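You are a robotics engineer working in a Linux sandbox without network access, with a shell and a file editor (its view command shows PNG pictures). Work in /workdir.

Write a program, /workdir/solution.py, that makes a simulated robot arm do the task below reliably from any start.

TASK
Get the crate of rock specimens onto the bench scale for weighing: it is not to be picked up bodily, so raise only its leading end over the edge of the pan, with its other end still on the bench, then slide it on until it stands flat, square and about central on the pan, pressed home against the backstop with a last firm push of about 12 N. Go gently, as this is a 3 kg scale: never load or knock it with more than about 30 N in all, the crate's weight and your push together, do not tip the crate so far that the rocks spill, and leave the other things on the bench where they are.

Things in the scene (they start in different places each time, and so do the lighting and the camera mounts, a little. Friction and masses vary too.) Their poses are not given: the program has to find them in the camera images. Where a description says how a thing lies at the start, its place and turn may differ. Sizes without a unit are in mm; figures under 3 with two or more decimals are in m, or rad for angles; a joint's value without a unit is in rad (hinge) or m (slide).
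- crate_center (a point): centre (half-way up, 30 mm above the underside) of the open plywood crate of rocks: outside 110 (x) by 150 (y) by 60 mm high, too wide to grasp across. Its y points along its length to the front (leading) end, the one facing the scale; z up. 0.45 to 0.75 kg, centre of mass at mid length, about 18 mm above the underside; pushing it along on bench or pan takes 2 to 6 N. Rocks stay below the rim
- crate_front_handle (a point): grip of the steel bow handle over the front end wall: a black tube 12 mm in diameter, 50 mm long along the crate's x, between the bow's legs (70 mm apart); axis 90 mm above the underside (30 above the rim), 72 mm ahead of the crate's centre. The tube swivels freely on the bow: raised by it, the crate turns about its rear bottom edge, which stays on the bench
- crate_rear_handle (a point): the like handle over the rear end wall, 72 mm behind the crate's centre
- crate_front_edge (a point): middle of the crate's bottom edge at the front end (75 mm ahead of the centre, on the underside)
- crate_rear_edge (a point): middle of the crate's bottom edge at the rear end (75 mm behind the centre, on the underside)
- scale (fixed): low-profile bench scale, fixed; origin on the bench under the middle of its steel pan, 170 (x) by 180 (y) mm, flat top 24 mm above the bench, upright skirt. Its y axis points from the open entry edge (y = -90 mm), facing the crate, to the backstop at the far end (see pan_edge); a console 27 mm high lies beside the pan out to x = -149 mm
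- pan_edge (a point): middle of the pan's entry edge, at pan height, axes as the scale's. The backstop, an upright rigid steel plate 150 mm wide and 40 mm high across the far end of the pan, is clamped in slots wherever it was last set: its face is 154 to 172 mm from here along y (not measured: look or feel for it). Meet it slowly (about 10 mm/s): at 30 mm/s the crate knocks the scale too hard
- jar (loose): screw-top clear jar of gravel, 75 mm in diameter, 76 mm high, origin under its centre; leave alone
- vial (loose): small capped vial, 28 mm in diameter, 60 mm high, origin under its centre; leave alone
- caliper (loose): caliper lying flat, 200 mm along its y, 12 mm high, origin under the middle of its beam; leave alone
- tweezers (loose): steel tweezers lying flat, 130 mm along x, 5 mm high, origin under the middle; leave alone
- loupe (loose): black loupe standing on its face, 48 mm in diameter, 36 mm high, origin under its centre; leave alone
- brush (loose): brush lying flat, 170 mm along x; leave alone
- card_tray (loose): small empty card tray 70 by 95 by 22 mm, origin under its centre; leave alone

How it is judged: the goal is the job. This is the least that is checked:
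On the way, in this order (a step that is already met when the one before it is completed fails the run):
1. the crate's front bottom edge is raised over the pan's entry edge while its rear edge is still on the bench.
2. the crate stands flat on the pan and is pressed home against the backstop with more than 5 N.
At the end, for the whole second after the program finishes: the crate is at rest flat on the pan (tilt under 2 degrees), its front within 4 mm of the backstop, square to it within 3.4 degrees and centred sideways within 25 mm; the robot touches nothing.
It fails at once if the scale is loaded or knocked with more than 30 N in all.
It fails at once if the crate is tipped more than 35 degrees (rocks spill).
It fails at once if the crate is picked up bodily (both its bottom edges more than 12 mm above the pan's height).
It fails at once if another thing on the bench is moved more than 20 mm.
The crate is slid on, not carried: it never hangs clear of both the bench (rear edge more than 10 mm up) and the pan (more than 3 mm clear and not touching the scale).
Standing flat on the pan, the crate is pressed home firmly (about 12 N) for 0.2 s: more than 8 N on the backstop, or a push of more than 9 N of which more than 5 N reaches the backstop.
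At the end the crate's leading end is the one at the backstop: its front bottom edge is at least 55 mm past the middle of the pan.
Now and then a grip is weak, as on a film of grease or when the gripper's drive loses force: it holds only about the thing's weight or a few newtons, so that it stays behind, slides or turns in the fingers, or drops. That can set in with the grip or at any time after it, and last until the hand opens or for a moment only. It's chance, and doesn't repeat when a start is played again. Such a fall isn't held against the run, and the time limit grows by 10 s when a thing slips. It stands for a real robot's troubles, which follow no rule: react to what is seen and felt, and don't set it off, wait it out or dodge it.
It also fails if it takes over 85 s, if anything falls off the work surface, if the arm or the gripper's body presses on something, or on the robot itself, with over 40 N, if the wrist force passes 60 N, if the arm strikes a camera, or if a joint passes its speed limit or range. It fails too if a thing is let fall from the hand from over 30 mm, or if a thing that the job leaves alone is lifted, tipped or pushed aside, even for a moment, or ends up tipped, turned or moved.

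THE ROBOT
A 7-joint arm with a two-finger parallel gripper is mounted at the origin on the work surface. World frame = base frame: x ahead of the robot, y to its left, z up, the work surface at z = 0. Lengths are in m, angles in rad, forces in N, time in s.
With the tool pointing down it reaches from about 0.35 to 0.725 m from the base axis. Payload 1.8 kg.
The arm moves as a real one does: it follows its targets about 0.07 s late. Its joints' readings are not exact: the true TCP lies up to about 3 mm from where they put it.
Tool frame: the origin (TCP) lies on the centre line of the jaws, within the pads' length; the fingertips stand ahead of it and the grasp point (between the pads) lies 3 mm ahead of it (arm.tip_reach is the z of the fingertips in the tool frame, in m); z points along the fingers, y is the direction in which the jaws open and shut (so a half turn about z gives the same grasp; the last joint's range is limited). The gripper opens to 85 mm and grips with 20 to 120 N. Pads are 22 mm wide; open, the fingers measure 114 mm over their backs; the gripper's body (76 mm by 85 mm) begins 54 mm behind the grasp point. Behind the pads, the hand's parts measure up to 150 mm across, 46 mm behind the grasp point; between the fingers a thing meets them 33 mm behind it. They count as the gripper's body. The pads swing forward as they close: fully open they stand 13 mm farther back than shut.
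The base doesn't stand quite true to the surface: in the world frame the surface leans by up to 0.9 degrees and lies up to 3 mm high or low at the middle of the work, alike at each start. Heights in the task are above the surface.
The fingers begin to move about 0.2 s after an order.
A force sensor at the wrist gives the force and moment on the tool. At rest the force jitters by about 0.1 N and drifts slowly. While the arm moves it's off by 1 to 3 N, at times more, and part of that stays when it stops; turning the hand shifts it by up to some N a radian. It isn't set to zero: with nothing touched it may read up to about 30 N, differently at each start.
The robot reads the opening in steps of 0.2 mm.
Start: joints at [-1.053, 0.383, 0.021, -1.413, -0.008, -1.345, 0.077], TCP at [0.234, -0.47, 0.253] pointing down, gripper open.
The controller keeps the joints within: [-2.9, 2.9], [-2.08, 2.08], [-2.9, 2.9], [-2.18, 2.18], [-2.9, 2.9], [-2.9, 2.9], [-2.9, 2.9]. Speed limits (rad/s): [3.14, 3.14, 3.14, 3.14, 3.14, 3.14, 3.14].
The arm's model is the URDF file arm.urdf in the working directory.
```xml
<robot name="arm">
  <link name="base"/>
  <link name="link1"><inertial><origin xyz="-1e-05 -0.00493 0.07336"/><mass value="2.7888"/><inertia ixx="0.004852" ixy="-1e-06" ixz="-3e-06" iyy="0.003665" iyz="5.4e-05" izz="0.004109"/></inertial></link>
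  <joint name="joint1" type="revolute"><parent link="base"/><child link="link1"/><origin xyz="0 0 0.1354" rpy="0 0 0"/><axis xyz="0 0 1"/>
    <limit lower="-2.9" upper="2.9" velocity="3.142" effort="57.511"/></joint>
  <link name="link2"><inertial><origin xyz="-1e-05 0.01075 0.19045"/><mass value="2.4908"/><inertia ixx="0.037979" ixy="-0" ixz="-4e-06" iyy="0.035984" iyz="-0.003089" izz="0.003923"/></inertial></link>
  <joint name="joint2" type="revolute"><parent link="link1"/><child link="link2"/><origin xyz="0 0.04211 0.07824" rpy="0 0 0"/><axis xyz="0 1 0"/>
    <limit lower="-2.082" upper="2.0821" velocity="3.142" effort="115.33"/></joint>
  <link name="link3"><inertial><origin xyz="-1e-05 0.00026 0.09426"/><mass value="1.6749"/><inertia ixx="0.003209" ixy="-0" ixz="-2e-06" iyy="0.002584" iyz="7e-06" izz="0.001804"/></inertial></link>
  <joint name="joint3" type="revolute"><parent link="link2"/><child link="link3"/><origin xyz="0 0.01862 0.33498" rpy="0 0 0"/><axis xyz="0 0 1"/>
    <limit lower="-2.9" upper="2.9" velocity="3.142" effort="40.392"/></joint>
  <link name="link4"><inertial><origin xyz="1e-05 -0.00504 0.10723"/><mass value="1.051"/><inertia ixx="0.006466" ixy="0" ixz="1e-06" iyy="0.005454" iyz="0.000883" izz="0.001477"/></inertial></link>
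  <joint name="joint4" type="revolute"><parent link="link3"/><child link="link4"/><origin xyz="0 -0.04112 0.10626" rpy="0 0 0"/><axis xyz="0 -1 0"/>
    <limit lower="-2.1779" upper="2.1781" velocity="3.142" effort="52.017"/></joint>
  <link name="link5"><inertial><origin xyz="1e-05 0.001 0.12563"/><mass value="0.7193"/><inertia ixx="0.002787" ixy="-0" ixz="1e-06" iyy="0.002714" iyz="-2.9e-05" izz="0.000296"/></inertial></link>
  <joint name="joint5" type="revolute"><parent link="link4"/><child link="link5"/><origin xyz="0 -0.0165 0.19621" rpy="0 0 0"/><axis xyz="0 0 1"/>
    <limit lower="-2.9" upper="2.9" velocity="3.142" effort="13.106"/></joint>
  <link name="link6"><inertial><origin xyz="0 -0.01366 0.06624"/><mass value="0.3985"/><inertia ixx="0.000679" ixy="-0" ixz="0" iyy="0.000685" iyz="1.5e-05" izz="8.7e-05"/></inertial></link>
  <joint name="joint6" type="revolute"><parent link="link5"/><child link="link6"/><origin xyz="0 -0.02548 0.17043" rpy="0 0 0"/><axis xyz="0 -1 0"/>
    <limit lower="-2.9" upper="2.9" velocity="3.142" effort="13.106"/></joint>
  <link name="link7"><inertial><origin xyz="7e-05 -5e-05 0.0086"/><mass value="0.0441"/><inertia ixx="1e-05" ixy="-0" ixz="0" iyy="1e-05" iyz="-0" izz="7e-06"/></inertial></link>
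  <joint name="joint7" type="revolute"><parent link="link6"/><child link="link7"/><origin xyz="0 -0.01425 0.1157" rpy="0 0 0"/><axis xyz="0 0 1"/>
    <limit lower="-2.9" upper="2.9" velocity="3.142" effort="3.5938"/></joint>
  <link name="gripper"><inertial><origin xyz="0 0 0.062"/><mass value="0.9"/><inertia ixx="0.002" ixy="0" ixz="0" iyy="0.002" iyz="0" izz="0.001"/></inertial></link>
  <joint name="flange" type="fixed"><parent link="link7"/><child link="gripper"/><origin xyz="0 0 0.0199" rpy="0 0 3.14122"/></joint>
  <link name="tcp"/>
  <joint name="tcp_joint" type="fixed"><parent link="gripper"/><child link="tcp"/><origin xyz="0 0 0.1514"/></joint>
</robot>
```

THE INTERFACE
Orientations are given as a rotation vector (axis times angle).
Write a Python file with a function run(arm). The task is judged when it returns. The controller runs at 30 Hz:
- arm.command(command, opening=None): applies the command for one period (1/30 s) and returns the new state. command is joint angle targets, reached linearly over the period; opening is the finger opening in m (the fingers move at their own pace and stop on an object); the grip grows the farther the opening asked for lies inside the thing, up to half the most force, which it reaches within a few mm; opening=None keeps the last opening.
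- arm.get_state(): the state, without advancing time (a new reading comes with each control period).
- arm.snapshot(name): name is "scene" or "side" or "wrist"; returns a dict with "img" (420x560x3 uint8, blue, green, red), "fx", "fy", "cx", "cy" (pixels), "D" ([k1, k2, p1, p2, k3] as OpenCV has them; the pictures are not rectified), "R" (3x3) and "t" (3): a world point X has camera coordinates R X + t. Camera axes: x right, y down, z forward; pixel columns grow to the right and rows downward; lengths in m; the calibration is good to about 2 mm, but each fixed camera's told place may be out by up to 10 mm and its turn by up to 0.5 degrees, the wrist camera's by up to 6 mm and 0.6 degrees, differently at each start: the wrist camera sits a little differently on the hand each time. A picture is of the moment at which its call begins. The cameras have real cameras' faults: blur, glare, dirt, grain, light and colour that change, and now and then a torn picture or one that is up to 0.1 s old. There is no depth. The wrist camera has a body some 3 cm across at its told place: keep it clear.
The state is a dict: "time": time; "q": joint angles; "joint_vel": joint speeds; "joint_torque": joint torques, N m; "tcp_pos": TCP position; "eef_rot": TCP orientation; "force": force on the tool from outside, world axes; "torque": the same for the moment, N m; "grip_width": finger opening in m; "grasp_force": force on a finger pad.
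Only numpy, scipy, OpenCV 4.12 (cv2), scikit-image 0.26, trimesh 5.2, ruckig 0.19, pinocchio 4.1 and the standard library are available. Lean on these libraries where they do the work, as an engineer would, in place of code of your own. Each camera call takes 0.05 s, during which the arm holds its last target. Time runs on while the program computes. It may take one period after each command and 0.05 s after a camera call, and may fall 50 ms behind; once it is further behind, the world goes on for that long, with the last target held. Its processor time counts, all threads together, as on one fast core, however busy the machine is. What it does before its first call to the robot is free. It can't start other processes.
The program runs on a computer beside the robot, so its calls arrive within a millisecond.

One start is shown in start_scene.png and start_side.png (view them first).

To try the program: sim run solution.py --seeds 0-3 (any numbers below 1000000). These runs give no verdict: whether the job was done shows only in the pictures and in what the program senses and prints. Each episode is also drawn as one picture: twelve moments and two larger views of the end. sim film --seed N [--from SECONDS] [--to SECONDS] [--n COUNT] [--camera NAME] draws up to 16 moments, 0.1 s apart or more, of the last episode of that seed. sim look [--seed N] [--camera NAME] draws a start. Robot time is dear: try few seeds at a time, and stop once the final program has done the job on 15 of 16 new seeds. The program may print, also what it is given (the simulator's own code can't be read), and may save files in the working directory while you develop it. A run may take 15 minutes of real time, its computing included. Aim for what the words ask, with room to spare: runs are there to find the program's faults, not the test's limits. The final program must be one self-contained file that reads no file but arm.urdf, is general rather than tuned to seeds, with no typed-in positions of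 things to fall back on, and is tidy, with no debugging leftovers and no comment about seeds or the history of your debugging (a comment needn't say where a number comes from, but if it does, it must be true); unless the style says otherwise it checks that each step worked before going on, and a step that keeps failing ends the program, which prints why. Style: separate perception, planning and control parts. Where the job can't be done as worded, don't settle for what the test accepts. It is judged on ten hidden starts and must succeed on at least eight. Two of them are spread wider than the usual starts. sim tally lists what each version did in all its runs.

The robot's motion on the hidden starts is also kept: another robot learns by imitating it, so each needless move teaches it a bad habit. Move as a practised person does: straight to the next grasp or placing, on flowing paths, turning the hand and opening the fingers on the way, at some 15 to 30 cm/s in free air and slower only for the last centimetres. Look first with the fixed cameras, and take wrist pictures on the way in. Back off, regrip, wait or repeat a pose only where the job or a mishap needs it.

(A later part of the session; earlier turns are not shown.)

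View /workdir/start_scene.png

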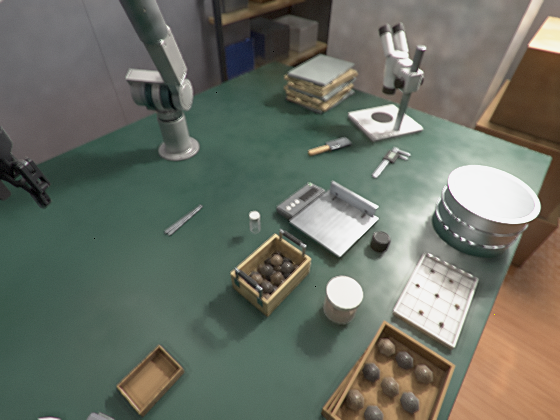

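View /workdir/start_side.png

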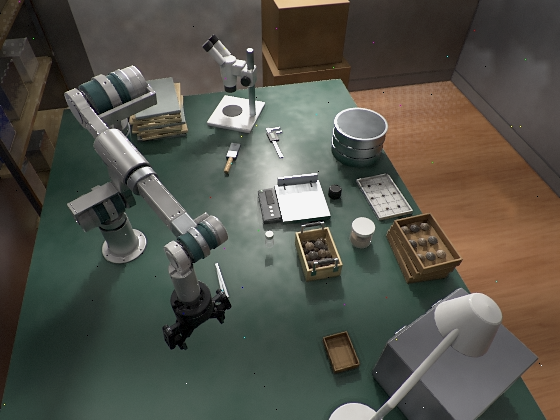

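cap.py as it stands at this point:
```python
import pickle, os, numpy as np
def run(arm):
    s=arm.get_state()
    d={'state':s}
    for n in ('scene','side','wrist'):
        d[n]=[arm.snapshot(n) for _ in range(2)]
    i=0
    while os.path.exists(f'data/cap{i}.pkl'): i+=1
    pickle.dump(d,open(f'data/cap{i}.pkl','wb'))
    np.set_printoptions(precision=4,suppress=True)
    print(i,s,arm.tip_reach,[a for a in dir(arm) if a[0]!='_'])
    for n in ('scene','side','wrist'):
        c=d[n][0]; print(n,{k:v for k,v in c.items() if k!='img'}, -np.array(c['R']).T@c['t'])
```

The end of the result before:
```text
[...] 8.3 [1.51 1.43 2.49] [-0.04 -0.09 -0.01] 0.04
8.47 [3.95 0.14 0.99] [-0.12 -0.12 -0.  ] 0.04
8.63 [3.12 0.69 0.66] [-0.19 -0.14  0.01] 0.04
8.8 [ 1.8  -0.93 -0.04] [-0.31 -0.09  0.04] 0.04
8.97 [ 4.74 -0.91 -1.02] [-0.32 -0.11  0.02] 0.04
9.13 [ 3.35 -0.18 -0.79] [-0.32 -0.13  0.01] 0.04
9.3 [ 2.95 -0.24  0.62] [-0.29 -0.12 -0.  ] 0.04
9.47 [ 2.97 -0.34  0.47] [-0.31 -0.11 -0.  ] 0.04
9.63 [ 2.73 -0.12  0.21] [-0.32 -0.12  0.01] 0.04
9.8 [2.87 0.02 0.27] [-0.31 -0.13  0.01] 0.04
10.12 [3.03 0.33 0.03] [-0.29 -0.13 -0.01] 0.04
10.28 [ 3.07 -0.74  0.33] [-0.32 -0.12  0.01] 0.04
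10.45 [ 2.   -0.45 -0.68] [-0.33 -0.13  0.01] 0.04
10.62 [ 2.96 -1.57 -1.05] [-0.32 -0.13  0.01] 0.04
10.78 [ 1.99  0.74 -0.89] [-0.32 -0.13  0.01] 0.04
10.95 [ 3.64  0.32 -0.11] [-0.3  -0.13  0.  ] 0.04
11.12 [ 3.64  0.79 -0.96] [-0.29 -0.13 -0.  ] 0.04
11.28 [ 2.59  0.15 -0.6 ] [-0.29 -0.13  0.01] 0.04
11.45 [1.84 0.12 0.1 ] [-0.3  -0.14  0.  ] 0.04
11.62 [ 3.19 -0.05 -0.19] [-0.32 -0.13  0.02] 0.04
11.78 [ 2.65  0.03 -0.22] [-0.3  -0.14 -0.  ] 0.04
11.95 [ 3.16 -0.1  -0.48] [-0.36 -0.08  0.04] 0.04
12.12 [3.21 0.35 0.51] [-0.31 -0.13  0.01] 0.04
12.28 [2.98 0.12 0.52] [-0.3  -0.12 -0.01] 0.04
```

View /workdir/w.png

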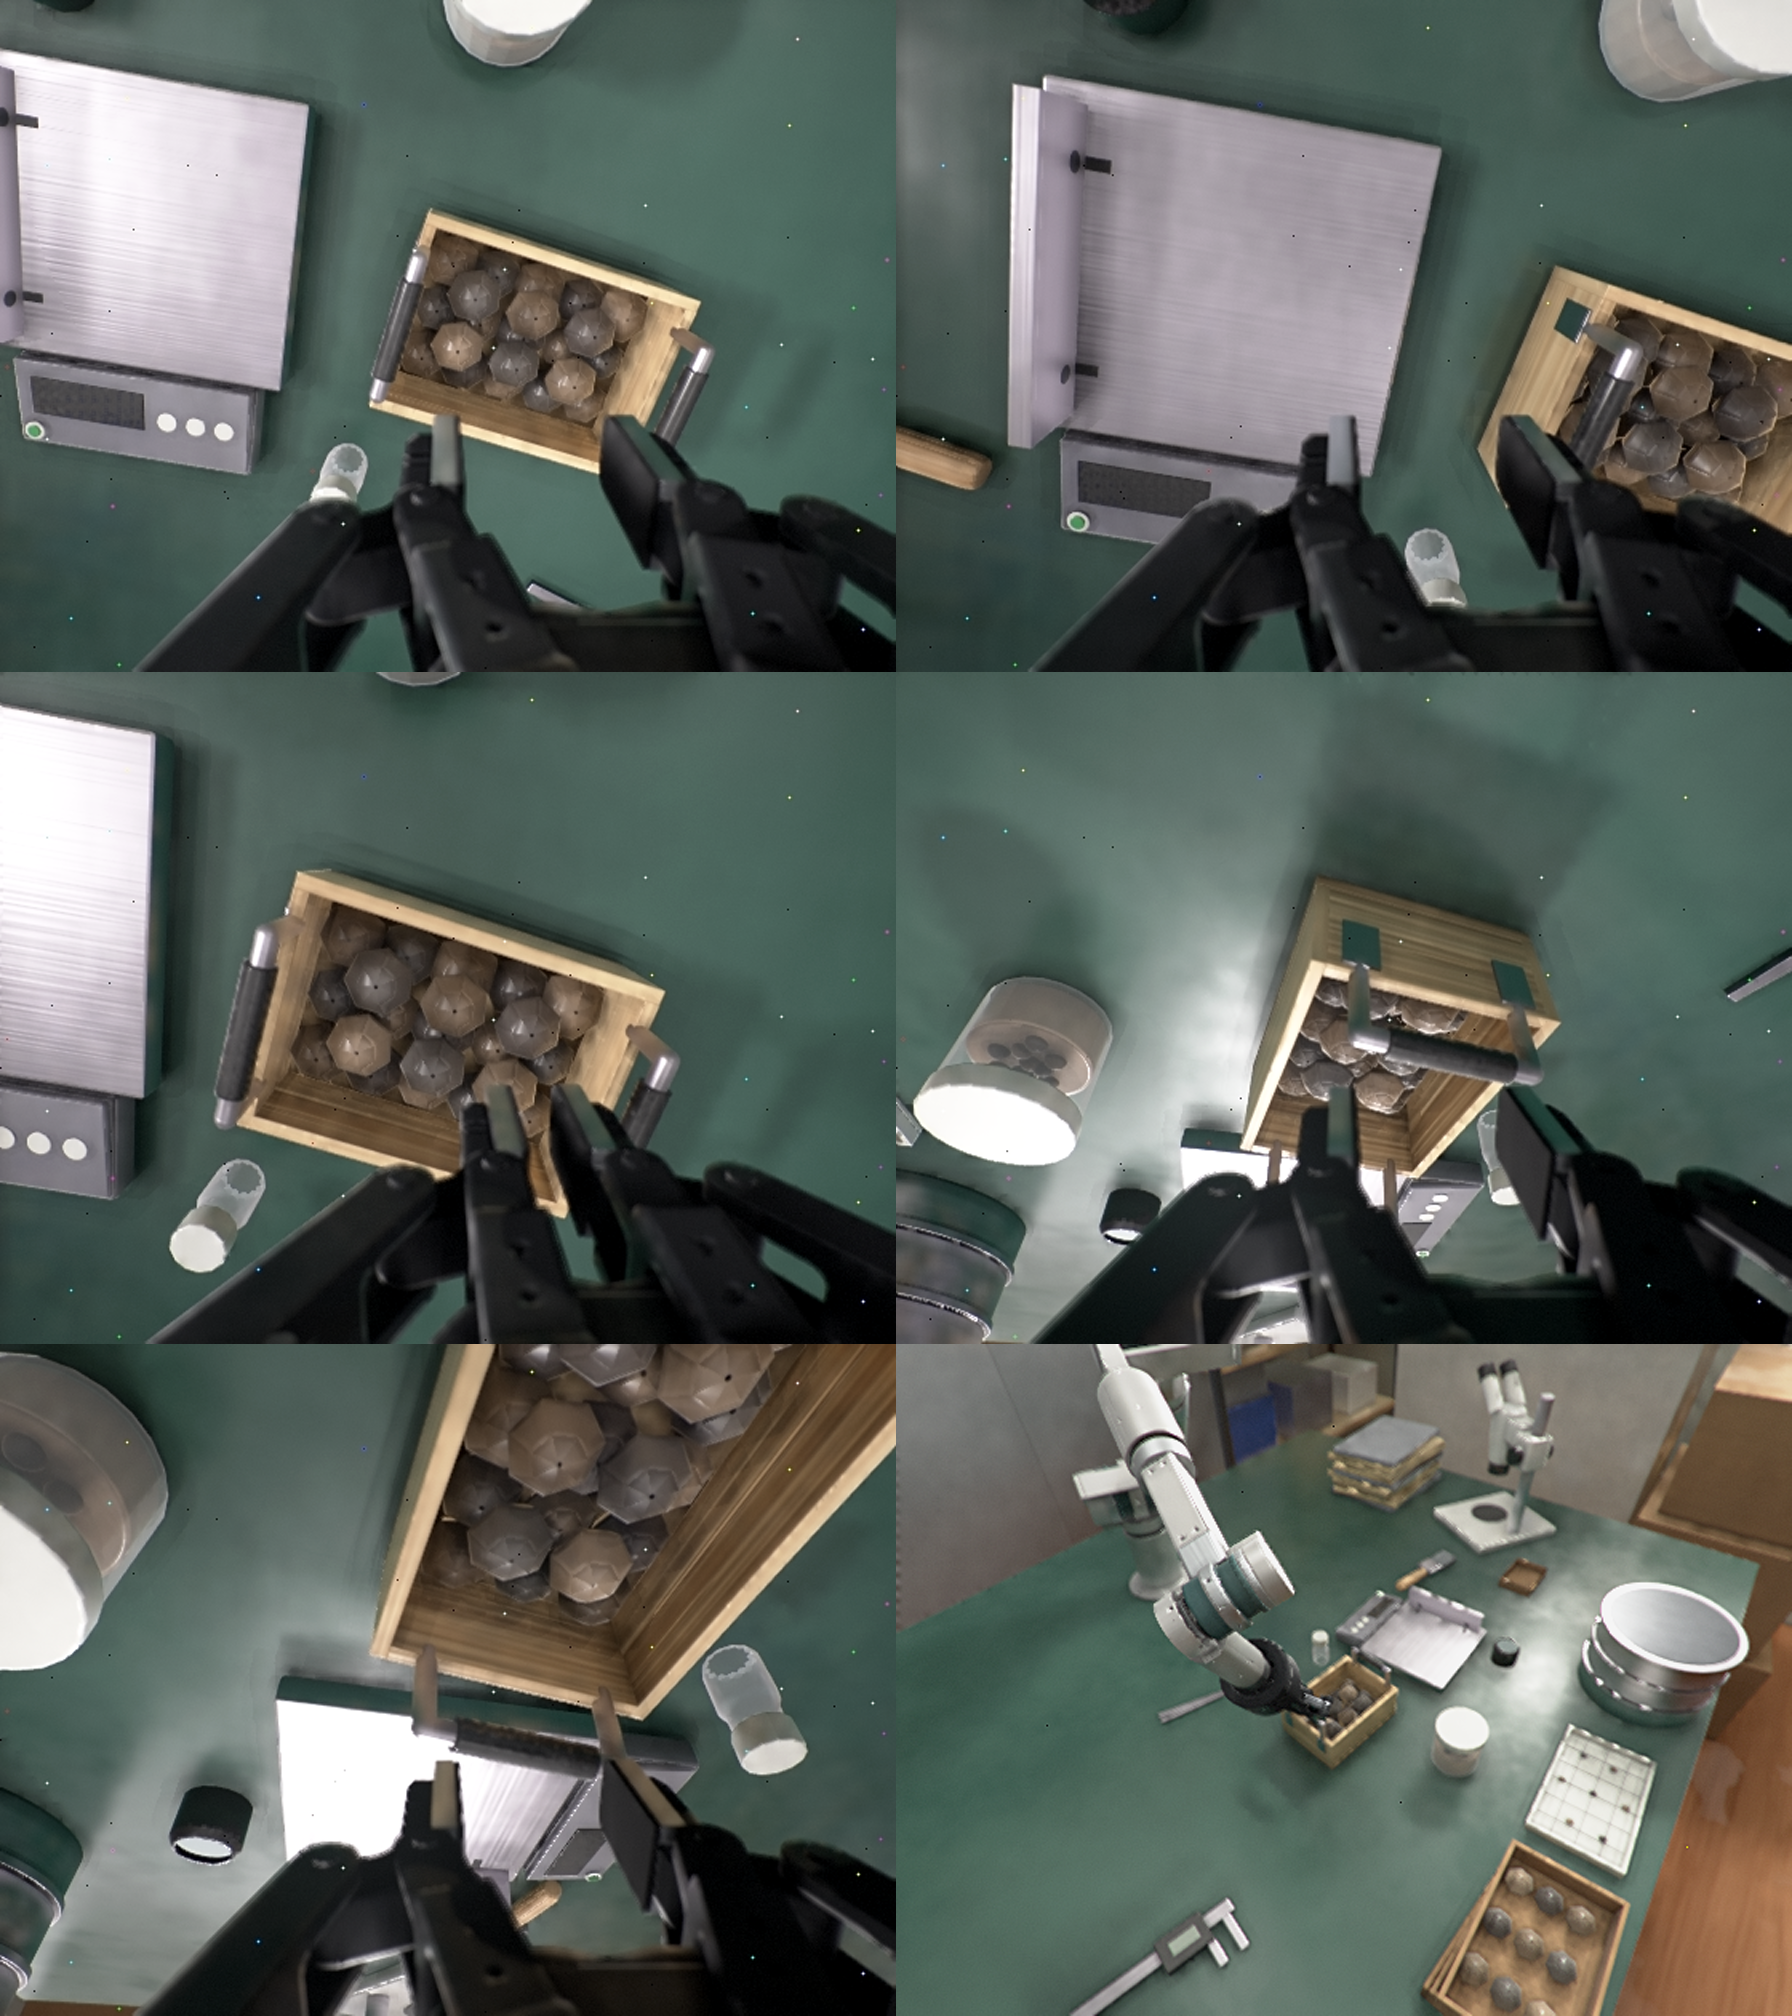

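```bash
cd /workdir; cat > p_head.py <<'E'
"""Slide a crate of rocks onto a bench scale and press it home against the backstop.

The front handle is raised so that the crate pivots on its rear edge, the crate is drawn over
the pan's edge and set down, and two fingertips low on its rear wall then push it home.

Parts: geometry, perception (edge models fitted to the pictures), planning (hand paths),
control (path following and force-guided moves) and the job that ties them together.
"""
import copy
import itertools
from collections import namedtuple

import cv2
import numpy as np
import pinocchio as pin
from ruckig import InputParameter, Ruckig, Trajectory
from scipy.interpolate import BPoly
from scipy.ndimage import gaussian_filter1d, maximum_filter

cv2.setNumThreads(1)

# ======================================================================== geometry

CRATE_W, CRATE_L, CRATE_H, WALL = 0.110, 0.150, 0.060, 0.006
HANDLE_Z, HANDLE_INSET, TUBE_R, TUBE_L = 0.090, 0.003, 0.006, 0.050
PAN_W, PAN_L, PAN_H = 0.170, 0.180, 0.024
STOP_W, STOP_H, STOP_T = 0.150, 0.040, 0.006
STOP_NEAR, STOP_FAR = 0.154, 0.172
CONSOLE = ((-0.149, 0.004, 0.0), (-0.089, 0.156, 0.027))
REACH = (0.30, 0.80)


class Failure(Exception):
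    """A step could not be done; the message says why."""


def frame(position, yaw=0.0, pitch=0.0, roll=0.0):
    return pin.SE3(pin.rpy.rpyToMatrix(float(roll), float(pitch), float(yaw)),
                   np.array(position, float))


def transform(pose, points):
    return np.asarray(points) @ pose.rotation.T + pose.translation


def wrap(angle):
    return (angle + np.pi) % (2 * np.pi) - np.pi


def heading(yaw):
    """The y axis of a level frame turned by yaw."""
    return np.array([-np.sin(yaw), np.cos(yaw), 0.0])


def smoothstep(u):
    u = np.clip(u, 0.0, 1.0)
    return u * u * (3 - 2 * u)


class Placement(namedtuple("Placement", "side advance yaw front rear")):
    """The crate relative to the pan's entry edge: sideways offset and advance of the middle of
    its front bottom edge, its turn, and the heights of its bottom edges above the bench."""

    @property
    def tilt(self):
        return np.arcsin(np.clip((self.front - self.rear) / CRATE_L, -0.7, 0.7))

    def frame(self):
        return frame((self.side, self.advance, self.front), self.yaw, roll=self.tilt)

    def handle(self):
        return transform(self.frame(), (0.0, -HANDLE_INSET, HANDLE_Z))

    def supported(self):
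        """The same, with the rear end lying on whatever is under it."""
        if self.advance <= 0 or self.front < PAN_H:
            return self._replace(rear=0.0)
        slope = np.arctan2(self.front - PAN_H, self.advance)
        return self._replace(rear=float(np.clip(self.front - CRATE_L * np.sin(slope), 0, PAN_H)))

    def ways_to_rest(self):
        """How the crate may lie about here once let go: on the bench, ramped, or on the pan."""
        ways = []
        if self.advance < 0.025:
            ways.append(self._replace(advance=min(self.advance, 0.0), front=0.0, rear=0.0))
        if -0.015 < self.advance < 0.100:
            advance = float(np.clip(self.advance, 0.0, 0.075))
            ways.append(self._replace(advance=advance, rear=0.0,
                                      front=PAN_H * CRATE_L / (CRATE_L - advance)))
        if self.advance > 0.055:
            ways.append(self._replace(front=PAN_H, rear=PAN_H))
        return ways


E
cat > p_perc.py <<'E'
# ======================================================================== perception

def outline(low, high, z):
    corners = [(low[0], low[1], z), (high[0], low[1], z), (high[0], high[1], z), (low[0], high[1], z)]
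    return [(corners[i], corners[(i + 1) % 4]) for i in range(4)]


def uprights(low, high):
    return [((x, y, low[2]), (x, y, high[2])) for x in (low[0], high[0]) for y in (low[1], high[1])]


def cut(edges, length):
    """Cut edges into pieces of about the given length: an array (piece, end, xyz)."""
    pieces = []
    for a, b in np.array(edges, float):
        count = max(1, round(np.linalg.norm(b - a) / length))
        knots = a + np.linspace(0.04, 0.96, count + 1)[:, None] * (b - a)
        pieces += zip(knots[:-1], knots[1:])
    return np.array(pieces)


# The crate's frame has its origin on the front bottom edge, the scale's under the entry edge.
CRATE_BOX = ((-CRATE_W / 2, -CRATE_L, 0.0), (CRATE_W / 2, 0.0, CRATE_H))
CRATE_RIM = outline(*CRATE_BOX, CRATE_H) + outline(
    (WALL - CRATE_W / 2, WALL - CRATE_L), (CRATE_W / 2 - WALL, -WALL), CRATE_H)
CRATE_EDGES = cut(CRATE_RIM + outline(*CRATE_BOX, 0.0) + uprights(*CRATE_BOX), 0.022)
TUBE_YS = (-HANDLE_INSET, HANDLE_INSET - CRATE_L)
TUBE_AXES = cut([((-TUBE_L / 2, y, HANDLE_Z), (TUBE_L / 2, y, HANDLE_Z)) for y in TUBE_YS], 0.016)
TUBE_BOXES = [((-0.039, y - 0.004, HANDLE_Z - 0.004), (0.039, y + 0.004, HANDLE_Z + 0.004))
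              for y in TUBE_YS]
PAN_BOX = ((-PAN_W / 2, 0.0, 0.0), (PAN_W / 2, PAN_L, PAN_H))
SCALE_TOP = outline(*PAN_BOX, PAN_H) + outline(*CONSOLE, CONSOLE[1][2])
SCALE_EDGES = cut(SCALE_TOP, 0.022)
STOP_BOX = ((-STOP_W / 2, 0.0, PAN_H), (STOP_W / 2, STOP_T, PAN_H + STOP_H))
STOP_EDGES = cut(outline(*STOP_BOX, PAN_H + STOP_H)[::2] + outline(*STOP_BOX, PAN_H)[:1]
                 + uprights(*STOP_BOX)[::2], 0.030)


def hidden(eye, points, solids):
    """Which points are behind one of the solids, each a (pose, (low corner, high corner))."""
    mask = np.zeros(len(points), bool)
    for pose, (low, high) in solids:
        inverse = pose.inverse()
        start = transform(inverse, points)
        ray = transform(inverse, eye) - start + 1e-12
        t0, t1 = (np.add(low, 3e-4) - start) / ray, (np.subtract(high, 3e-4) - start) / ray
        enter, leave = np.minimum(t0, t1).max(1), np.maximum(t0, t1).min(1)
        mask |= (enter < leave) & (leave > 0) & (enter < 1)
    return mask


class View:
    """One picture with its told camera pose, and the robot's parts that may hide things in it."""

    def __init__(self, name, shot, robot_solids, hand_velocity):
        self.name = name
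        self.image = shot["img"].astype(np.float32)
        self.focal = np.array([shot["fx"], shot["fy"]])
        self.centre = np.array([shot["cx"], shot["cy"]])
        self.distortion = np.array(shot["D"])
        self.told = pin.SE3(np.array(shot["R"]), np.array(shot["t"])).inverse()
        self.robot_solids = robot_solids
        self.hand_velocity = hand_velocity

    def project(self, camera, points):
        local = (points - camera.translation) @ camera.rotation
        xy = np.clip(local[..., :2] / np.maximum(local[..., 2:], 1e-3), -1.2, 1.2)
        x, y = xy[..., 0], xy[..., 1]
        k1, k2, p1, p2, k3 = self.distortion
        r2 = x * x + y * y
        radial = 1 + r2 * (k1 + r2 * (k2 + r2 * k3))
        bent = np.stack([x * radial + 2 * p1 * x * y + p2 * (r2 + 2 * x * x),
                         y * radial + 2 * p2 * x * y + p1 * (r2 + 2 * y * y)], -1)
        return bent * self.focal + self.centre

    def sample(self, pixels):
        return cv2.remap(self.image, pixels.astype(np.float32), None, cv2.INTER_LINEAR,
                         borderMode=cv2.BORDER_REPLICATE)

    def contains(self, pixels, margin=4):
        size = np.array(self.image.shape[1::-1])
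        return np.all((pixels > margin) & (pixels < size - margin), -1)

    def edge_peaks(self, ends, normals, reach):
        """Edges running alongside each piece: their offsets in pixels and strengths (0 to 1)."""
        offsets = np.arange(-reach - 1, reach + 1.01, 0.5)
        along = np.linspace(0.05, 0.95, 9)[None, :, None]
        lines = ends[:, None, 0] * (1 - along) + ends[:, None, 1] * along
        pixels = lines[:, :, None] + offsets[:, None] * normals[:, None, None]
        strips = self.sample(pixels.reshape(-1, len(offsets), 2)).reshape(len(ends), 9, -1, 3)
        slopes = 2 * gaussian_filter1d(strips, 1.2, axis=2, order=1, mode="nearest")
        contrast = np.linalg.norm(slopes.mean(1), axis=-1)
        scatter = np.linalg.norm(slopes.std(1), axis=-1)
        strength = contrast ** 2 / (contrast ** 2 + 0.7 * scatter ** 2 + (2 + 0.06 * strips.mean()) ** 2)
        left, mid, right = contrast[:, :-2], contrast[:, 1:-1], contrast[:, 2:]
        peaks = np.where((mid > left) & (mid >= right), strength[:, 1:-1], 0.0)
        exact = offsets[1:-1] + 0.25 * np.clip((right - left) / (np.abs(2 * mid - left - right) + 1e-6), -1, 1)
        best = np.argsort(-peaks, axis=1)[:, :4 + reach // 3]
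        return np.take_along_axis(exact, best, 1), np.take_along_axis(peaks, best, 1)


class BenchSearch:
    """First search: match the outlines of crate and scale in top-down maps of the fixed views."""

    CELL = 0.003
    BINS = 18
    CAMERA_SLACK = 7

    def __init__(self, views):
        self.views = views
        xs = np.arange(0.15, REACH[1] + 0.12, self.CELL)
        ys = np.arange(-0.50, 0.55, self.CELL)
        self.grid = np.stack(np.meshgrid(xs, ys), -1)

    def top_down(self, view, z):
        points = np.dstack([self.grid, np.full(self.grid.shape[:2], z)])
        return view.sample(view.project(view.told, points))

    def edge_maps(self, top):
        """For each direction, how clearly a straight edge runs that way through each cell."""
        top = cv2.GaussianBlur(np.sqrt(top), (0, 0), 0.7)
        gx, gy = cv2.Sobel(top, -1, 1, 0, scale=0.125), cv2.Sobel(top, -1, 0, 1, scale=0.125)
        total = np.ones((1, 3), np.float32)
        energy = cv2.GaussianBlur(cv2.transform(gx * gx + gy * gy, total), (0, 0), 3.0)
        maps = []
        for angle in np.arange(self.BINS) * np.pi / self.BINS:
            c, s = np.cos(angle), np.sin(angle)
            line = np.zeros((11, 11), np.float32)
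            for t in (-4.5, -3, -1.5, 0, 1.5, 3, 4.5):
                line[round(5 + t * s), round(5 + t * c)] += 1 / 7
            across = cv2.filter2D(cv2.addWeighted(gx, -s, gy, c, 0), -1, line)
            power = cv2.transform(across * across, total)
            maps.append(cv2.dilate(power / (power + energy + 0.02), np.ones((2, 2), np.uint8)))
        return np.array(maps)

    @staticmethod
    def wood_map(top):
        """How much redder than the bench each cell is, from 0 to 1."""
        top = cv2.GaussianBlur(top, (0, 0), 1.0)
        redness = (top[..., 2] - 0.5 * (top[..., 0] + top[..., 1])) / (top.mean(-1) + 20)
        return np.clip((redness - np.median(redness)) / 0.25, 0, 1)

    def gather(self, maps, pieces, yaw, window):
        """Mean of the maps under an outline, for its origin at each cell of the window."""
        pieces = transform(frame((0, 0, 0), yaw), pieces)[..., :2]
        shifts = np.round(pieces.mean(1) / self.CELL).astype(int)
        dx, dy = (pieces[:, 1] - pieces[:, 0]).T
        bins = np.round(np.arctan2(dy, dx) / np.pi * self.BINS).astype(int) % len(maps)
        (r0, r1), (c0, c1) = window
        return sum(maps[b, r0 + j:r1 + j, c0 + i:c1 + i] for b, (i, j) in zip(bins, shifts)) / len(bins)

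    def window(self, pieces, centre=None, radius=None):
        margin = int(np.linalg.norm(pieces[..., :2], axis=-1).max() / self.CELL) + 2
        low, high = np.full(2, margin), np.array(self.grid.shape[:2]) - margin
        if centre is not None:
            cell = ((centre[:2] - self.grid[0, 0]) / self.CELL)[::-1]
            low, high = (np.clip(cell + s * radius / self.CELL, low, high).astype(int) for s in (-1, 1))
        return tuple(zip(low, high))

    def best(self, score, yaws, window):
        """The (score, position, yaw) on which the views agree best, allowing for their errors."""
        found = (-1.0, None, None)
        (r0, r1), (c0, c1) = window
        if min(r1 - r0, c1 - c0) < 2:
            return found
        cells = self.grid[r0:r1, c0:c1]
        radius = np.linalg.norm(cells, axis=-1)
        reachable = (radius > REACH[0]) & (radius < REACH[1])
        slack = np.ones((self.CAMERA_SLACK,) * 2, np.uint8)
        for yaw in yaws:
            scores = [score(i, yaw) for i in range(len(self.views))]
            joint = np.mean([0.9 * cv2.dilate(s, slack) + 0.1 * cv2.blur(s, slack.shape)
                             for s in scores], 0) * reachable
            cell = np.unravel_index(joint.argmax(), joint.shape)
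            if joint[cell] > found[0]:
                found = (joint[cell], np.append(cells[cell], 0.0), yaw)
        return found

    def find(self):
        """Rough level frames, as (position, yaw), of the crate and of the scale it faces."""
        tops = [self.top_down(view, CRATE_H) for view in self.views]
        edges, wood = [self.edge_maps(t) for t in tops], [self.wood_map(t)[None] for t in tops]
        rim = cut(CRATE_RIM, 0.030) + (0, CRATE_L / 2, 0)
        window = self.window(rim)
        _, centre, axis = self.best(
            lambda i, yaw: self.gather(edges[i], rim, yaw, window) * self.gather(wood[i], rim, yaw, window),
            np.radians(np.arange(-90, 90, 4)), window)

        edges = [self.edge_maps(self.top_down(view, PAN_H)) for view in self.views]
        top = cut(SCALE_TOP, 0.030) - (0, PAN_L / 2, 0)
        ends = []
        for facing in (axis, wrap(axis + np.pi)):
            window = self.window(top, centre + 0.24 * heading(facing), 0.13)
            ends.append((*self.best(lambda i, yaw: self.gather(edges[i], top, yaw, window),
                                    facing + np.radians(np.arange(-39, 40, 3)), window), facing))
        _, middle, yaw, facing = max(ends, key=lambda end: end[0])
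        return ((centre + CRATE_L / 2 * heading(facing), facing),
                (middle - PAN_L / 2 * heading(yaw), yaw))


class Estimate:
    """Gaussian belief about the scene and the cameras' errors, updated by fitting model edges.

    CRATE is the front handle's x and y, the yaw and the heights of the front and rear bottom
    edges; SCALE is x, y, yaw and the backstop's distance; BENCH is its height and lean; SHOT is
    the error of the hand's position in the current wrist picture.
    """

    CRATE, SCALE, BENCH, SHOT = slice(0, 5), slice(5, 9), slice(9, 12), slice(12, 15)
    MOUNTS = {"scene": slice(15, 21), "side": slice(21, 27), "wrist": slice(27, 33)}
    SIZE = 33

    def __init__(self, crate, scale):
        (crate_at, crate_yaw), (scale_at, scale_yaw) = crate, scale
        self.pivot = scale_at
        self.mean = np.zeros(self.SIZE)
        self.mean[self.CRATE] = *(crate_at - HANDLE_INSET * heading(crate_yaw))[:2], crate_yaw, 0, 0
        self.mean[self.SCALE] = *scale_at[:2], scale_yaw, (STOP_NEAR + STOP_FAR) / 2
        fixed, wrist = [0.005] * 3 + [0.004] * 3, [0.003] * 3 + [0.005] * 3
        self.cov = np.diag(np.square([0.008, 0.008, 0.045, 1e-4, 1e-4, 0.008, 0.008, 0.035, 0.005,
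                                      0.002, 0.007, 0.007, *[0.001] * 3, *fixed, *fixed, *wrist]))

    def bench(self, x):
        height, pitch, roll = x[self.BENCH]
        return frame(self.pivot + (0, 0, height), 0, pitch, roll) * frame(-self.pivot)

    def scale(self, x=None):
        x = self.mean if x is None else x
        return self.bench(x) * frame((*x[self.SCALE][:2], 0), x[self.SCALE][2])

    def stop(self, x):
        return self.scale(x) * frame((0, x[self.SCALE][3], 0))

    def crate(self, x=None):
        x = self.mean if x is None else x
        upright = Placement(0, 0, *x[self.CRATE][2:])
        return self.bench(x) * frame((*(x[self.CRATE][:2] - upright.handle()[:2]), 0)) * upright.frame()

    def camera(self, view, x):
        mount = x[self.MOUNTS[view.name]]
        pose = view.told * pin.SE3(pin.exp3(mount[3:]), mount[:3])
        return frame(x[self.SHOT]) * pose if view.name == "wrist" else pose

    @property
    def scale_yaw(self):
        return self.mean[self.SCALE][2]

    @property
    def backstop(self):
        return float(np.clip(self.mean[self.SCALE][3], STOP_NEAR, STOP_FAR))

    @property
    def placement(self):
        side, advance, _ = (self.scale().inverse() * self.crate()).translation
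        yaw, front, rear = self.mean[self.CRATE][2:]
        return Placement(side, advance, wrap(yaw - self.scale_yaw), front, rear)

    def forget(self, part, mean, cov):
        self.mean[part] = mean
        self.cov[part, :] = self.cov[:, part] = 0
        self.cov[part, part] = cov

    def expect(self, placement, shift, turn, front, rear):
        """The crate has moved to about this placement; the other arguments are the spreads."""
        handle = transform(self.bench(self.mean).inverse() * self.scale(), placement.handle())
        self.forget(self.CRATE, (*handle[:2], self.scale_yaw + placement.yaw, *placement[3:]),
                    np.diag(np.square([shift, shift, turn, front, rear])))

    def fit(self, view, bodies=("crate", "scale")):
        """Update from one picture; returns for each body the share of its edges that were found."""
        if view.name == "wrist":
            lag = 0.06 * view.hand_velocity
            self.forget(self.SHOT, 0.0, 0.001 ** 2 * np.eye(3) + np.outer(lag, lag))
        return {body: self._fit_body(view, body) for body in bodies}

    def _visible_pieces(self, view, body, x):
        """The body's edge pieces that the camera can see, as a list of (pose function, pieces)."""
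        camera, crate, scale = self.camera(view, x), self.crate(x), self.scale(x)
        if body == "crate":
            sight = TUBE_AXES.mean(1) - transform(crate.inverse(), camera.translation)
            flank = np.cross(sight, (1.0, 0.0, 0.0))
            flank *= TUBE_R / np.linalg.norm(flank, axis=1, keepdims=True)
            parts = [(self.crate, np.vstack([CRATE_EDGES, TUBE_AXES + flank[:, None],
                                             TUBE_AXES - flank[:, None]]))]
        else:
            parts = [(self.scale, SCALE_EDGES), (self.stop, STOP_EDGES)]
        solids = [(crate, box) for box in [CRATE_BOX, *TUBE_BOXES]] + view.robot_solids + [
            (scale, PAN_BOX), (scale, CONSOLE), (self.stop(x), STOP_BOX)]
        visible = []
        for pose, pieces in parts:
            points = transform(pose(x), pieces)
            pixels = view.project(camera, points)
            keep = ~hidden(camera.translation, points.reshape(-1, 3), solids).reshape(-1, 2).any(1)
            keep &= view.contains(pixels).all(1) & (np.linalg.norm(pixels[:, 1] - pixels[:, 0], axis=1) > 3)
            visible.append((pose, pieces[keep]))
        return visible

    def _linearise(self, view, body, x):
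        """The pieces' ends and normals in the picture, and how the state moves them sideways."""
        parts = self._visible_pieces(view, body, x)

        def pixels(state):
            points = np.vstack([transform(pose(state), pieces) for pose, pieces in parts])
            return view.project(self.camera(view, state), points)

        ends = pixels(x)
        tangents = ends[:, 1] - ends[:, 0]
        normals = tangents[:, ::-1] * (1, -1) / np.linalg.norm(tangents, axis=1, keepdims=True)
        jacobian = np.zeros((len(ends), self.SIZE))
        own = self.CRATE if body == "crate" else self.SCALE
        for i in np.r_[own, self.BENCH, self.SHOT, self.MOUNTS[view.name]]:
            moved = pixels(x + 1e-5 * np.eye(self.SIZE)[i])
            jacobian[:, i] = ((moved - ends).mean(1) * normals).sum(1) / 1e-5
        return ends, normals, jacobian

    def _likely_shifts(self, jacobian, offsets, strengths):
        """Grid search over the belief's main ways of moving the pieces; returns the best few."""
        values, vectors = np.linalg.eigh(jacobian @ self.cov @ jacobian.T)
        modes = (vectors * np.sqrt(np.maximum(values, 0)))[:, :-5:-1]
        sizes = np.sqrt((modes ** 2).mean(0))
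        width = max(1.0, 0.42 * np.prod(np.maximum(sizes, 1.0)) ** 0.25)
        axes = [np.linspace(-3, 3, 2 * int(2.5 * size / width) + 1) if size > 0.4 * width else np.zeros(1)
                for size in sizes]
        grid = np.stack(np.meshgrid(*axes, indexing="ij"), -1)
        shifts = grid @ modes.T
        reach = int(np.abs(offsets).max()) + 3
        table = np.arange(-reach, reach + 0.1, 0.5)[:, None]
        support = (strengths[:, None] * np.exp(-0.5 * ((table - offsets[:, None]) / (1.2 * width)) ** 2)).max(2)
        columns = np.clip(2 * (shifts + reach) + 0.5, 0, len(table) - 1).astype(int)
        score = support[np.arange(len(offsets)), columns].sum(-1) - 0.15 * (grid ** 2).sum(-1)
        summits = score == maximum_filter(score, 3)
        return shifts[summits][np.argsort(-score[summits])[:6]], width

    def _settle(self, jacobian, offsets, strengths, shifts, width, noise):
        """Match each piece to an edge and solve, in turns; returns (merit, step, weights, support)."""
        prior = np.linalg.inv(self.cov)
        rows = np.arange(len(offsets))
        for spread in np.geomspace(1.5 * width, noise, 6):
            match = strengths * np.exp(-0.5 * ((offsets - shifts[:, None]) / spread) ** 2)
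            choice = match.argmax(1)
            support = match[rows, choice]
            weighted = jacobian.T * support / noise ** 2
            information = prior + weighted @ jacobian
            step = np.linalg.solve(information, weighted @ offsets[rows, choice])
            shifts = jacobian @ step
        return support.sum() - 0.15 * step @ prior @ step, step, information, support

    def _fit_body(self, view, body):
        ends, normals, jacobian = self._linearise(view, body, self.mean)
        if len(ends) < 8:
            return 0.0
        spread = np.sqrt(np.einsum("ij,jk,ik->i", jacobian, self.cov, jacobian).max())
        offsets, strengths = view.edge_peaks(ends, normals, int(np.clip(3 * spread, 4, 60)))
        starts, width = self._likely_shifts(jacobian, offsets, strengths)
        noise = 1.3 if view.name == "wrist" else 0.9
        _, step, _, _ = max((self._settle(jacobian, offsets, strengths, s, width, noise) for s in starts),
                            key=lambda result: result[0])

        ends, normals, jacobian = self._linearise(view, body, self.mean + step)
        if len(ends) < 8:
            return 0.0
        offsets, strengths = view.edge_peaks(ends, normals, 5)
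        shifts = jacobian @ step
        _, step, information, support = self._settle(
            jacobian, offsets + shifts[:, None], strengths, shifts, noise, noise)
        if support.mean() > 0.2:
            self.mean, self.cov = self.mean + step, np.linalg.inv(information)
        return float(support.mean())


E
cat > t1.py <<'E'
import pickle,time,sys
exec(open('p_head.py').read()+open('p_perc.py').read())
np.set_printoptions(precision=1,suppress=True,linewidth=200)
def draw(est,v,z=3,box=None):
    im=cv2.resize(v.image.astype(np.uint8),None,fx=z,fy=z,interpolation=cv2.INTER_CUBIC)
    for b,c in (('crate',(255,255,0)),('scale',(0,0,255))):
        for e in est._linearise(v,b,est.mean)[0]:
            for p in ((e+.5)*z-.5): cv2.circle(im,tuple((p*8).astype(int)),10,c,-1,cv2.LINE_AA,3)
    if box:
        u,w=(v.project(v.told,est.scale().translation)*z).astype(int); im=cv2.getRectSubPix(im,box,(float(u),float(w)))
    return im
if __name__=='__main__':
  T=[]
  for i in range(16):
    d=pickle.load(open(f'data/cap{i}.pkl','rb'))
    vs=[View(n,d[n][0],[],np.zeros(3)) for n in ('scene','side')]
    t=time.process_time(); c,s=BenchSearch(vs).find(); t1=time.process_time()
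    e=Estimate(c,s); q=[e.fit(v) for v in vs]; t2=time.process_time()
    p=e.placement
    print(i,f'{t1-t:.2f} {t2-t1:.2f}',s[0][:2]*1e3,round(np.degrees(s[1])),'->',e.mean[5:7]*1e3,np.degrees(e.mean[[7]]),e.mean[[8]]*1e3,'pl',np.array([p.side*1e3,p.advance*1e3,np.degrees(p.yaw)]),[round(x,2) for y in q for x in y.values()],e.mean[9:12]*1e3)
    T+=[draw(e,v,3,(440,400)) for v in vs]
  for k in (0,1): cv2.imwrite(f'm{k}.png',np.vstack([np.hstack(T[16*k+4*r:16*k+4*r+4]) for r in range(4)]))
E
OMP_NUM_THREADS=1 python3 t1.py
```

```text
0 0.27 0.04 [602.1 -27.9] 9 -> [600.9 -23. ] [8.] [166.5] pl [ -7.5 -62.7  -1.7] [0.72, 0.69, 0.65, 0.66] [-1.1 -0.2  1.3]
1 0.23 0.04 [573.8 -39.3] -11 -> [576.4 -45.3] [-10.7] [159.8] pl [ 14.1 -44.4   6.5] [0.72, 0.6, 0.83, 0.72] [ 0.4  5.4 -1.9]
2 0.20 0.04 [608.5  -4.1] -8 -> [607.3   0.1] [-7.9] [162.7] pl [ 17.4 -52.6 -10. ] [0.76, 0.68, 0.81, 0.72] [-0.7  1.4 -2.7]
3 0.21 0.04 [570.  55.] 0 -> [567.6  61.5] [-0.2] [165.7] pl [-10.8 -64.7  -6.1] [0.72, 0.64, 0.77, 0.7] [-1.1  2.1 -5.7]
4 0.20 0.04 [512.5  -1.1] -8 -> [512.8   0.6] [-8.8] [165.] pl [ 17.2 -68.4  -7.1] [0.7, 0.7, 0.78, 0.72] [-0.2  2.4 -4.1]
5 0.20 0.04 [521.9 -16.9] -2 -> [521.4 -16.6] [-3.7] [167.3] pl [-15.2 -67.1 -10.8] [0.77, 0.6, 0.87, 0.79] [ 0.   2.7 -3.9]
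6 0.20 0.04 [460.3  85.1] -3 -> [460.5  85.1] [-2.] [165.] pl [ 32.9 -53.   -4.3] [0.6, 0.57, 0.82, 0.75] [-0.2  0.2 -2.1]
7 0.21 0.04 [566.7 121.2] -4 -> [564.9 122.3] [-5.6] [167.7] pl [-23.  -44.9   7.6] [0.66, 0.63, 0.78, 0.68] [-0.5  5.2 -3.9]
8 0.18 0.04 [619.8  28.3] 5 -> [624.2  21.9] [5.9] [159.6] pl [ -1.5 -43.6   8.9] [0.74, 0.71, 0.73, 0.72] [-0.7 -1.6 -3. ]
9 0.20 0.04 [562.8  82.3] 5 -> [558.8  89.7] [4.4] [162.5] pl [ 27.3 -64.7  -1.7] [0.66, 0.65, 0.77, 0.73] [-1.3  4.  -5.1]
10 0.20 0.04 [559.  -85.3] -7 -> [558.7 -87. ] [-7.4] [165.] pl [ -9.7 -79.6   8.2] [0.75, 0.7, 0.67, 0.68] [0.1 1.2 0.3]
11 0.22 0.04 [498.8 101.7] -11 -> [499.  101.7] [-10.1] [166.] pl [-11.5 -45.2  -7.4] [0.72, 0.7, 0.74, 0.48] [-0.2  1.5  0.9]
12 0.21 0.04 [581.5  61.9] -8 -> [580.2  63.6] [-6.9] [157.8] pl [  3.2 -74.7  -8.2] [0.83, 0.62, 0.87, 0.75] [-1.   3.1 -7.7]
13 0.22 0.04 [491.5  52.9] -8 -> [494.9  57.8] [-6.] [165.6] pl [ -9.9 -44.2 -10.1] [0.76, 0.7, 0.85, 0.76] [-0.4  3.1 -4.7]
14 0.20 0.04 [521.   70.7] 7 -> [521.5  76.6] [6.9] [164.6] pl [  2.7 -61.    5. ] [0.75, 0.63, 0.78, 0.78] [-0.9  2.  -3.4]
15 0.22 0.04 [528.8 -87.3] -11 -> [529.8 -84.5] [-9.9] [168.1] pl [  9.9 -77.9  -2.9] [0.79, 0.69, 0.84, 0.75] [-0.7  1.6 -0.1]
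```

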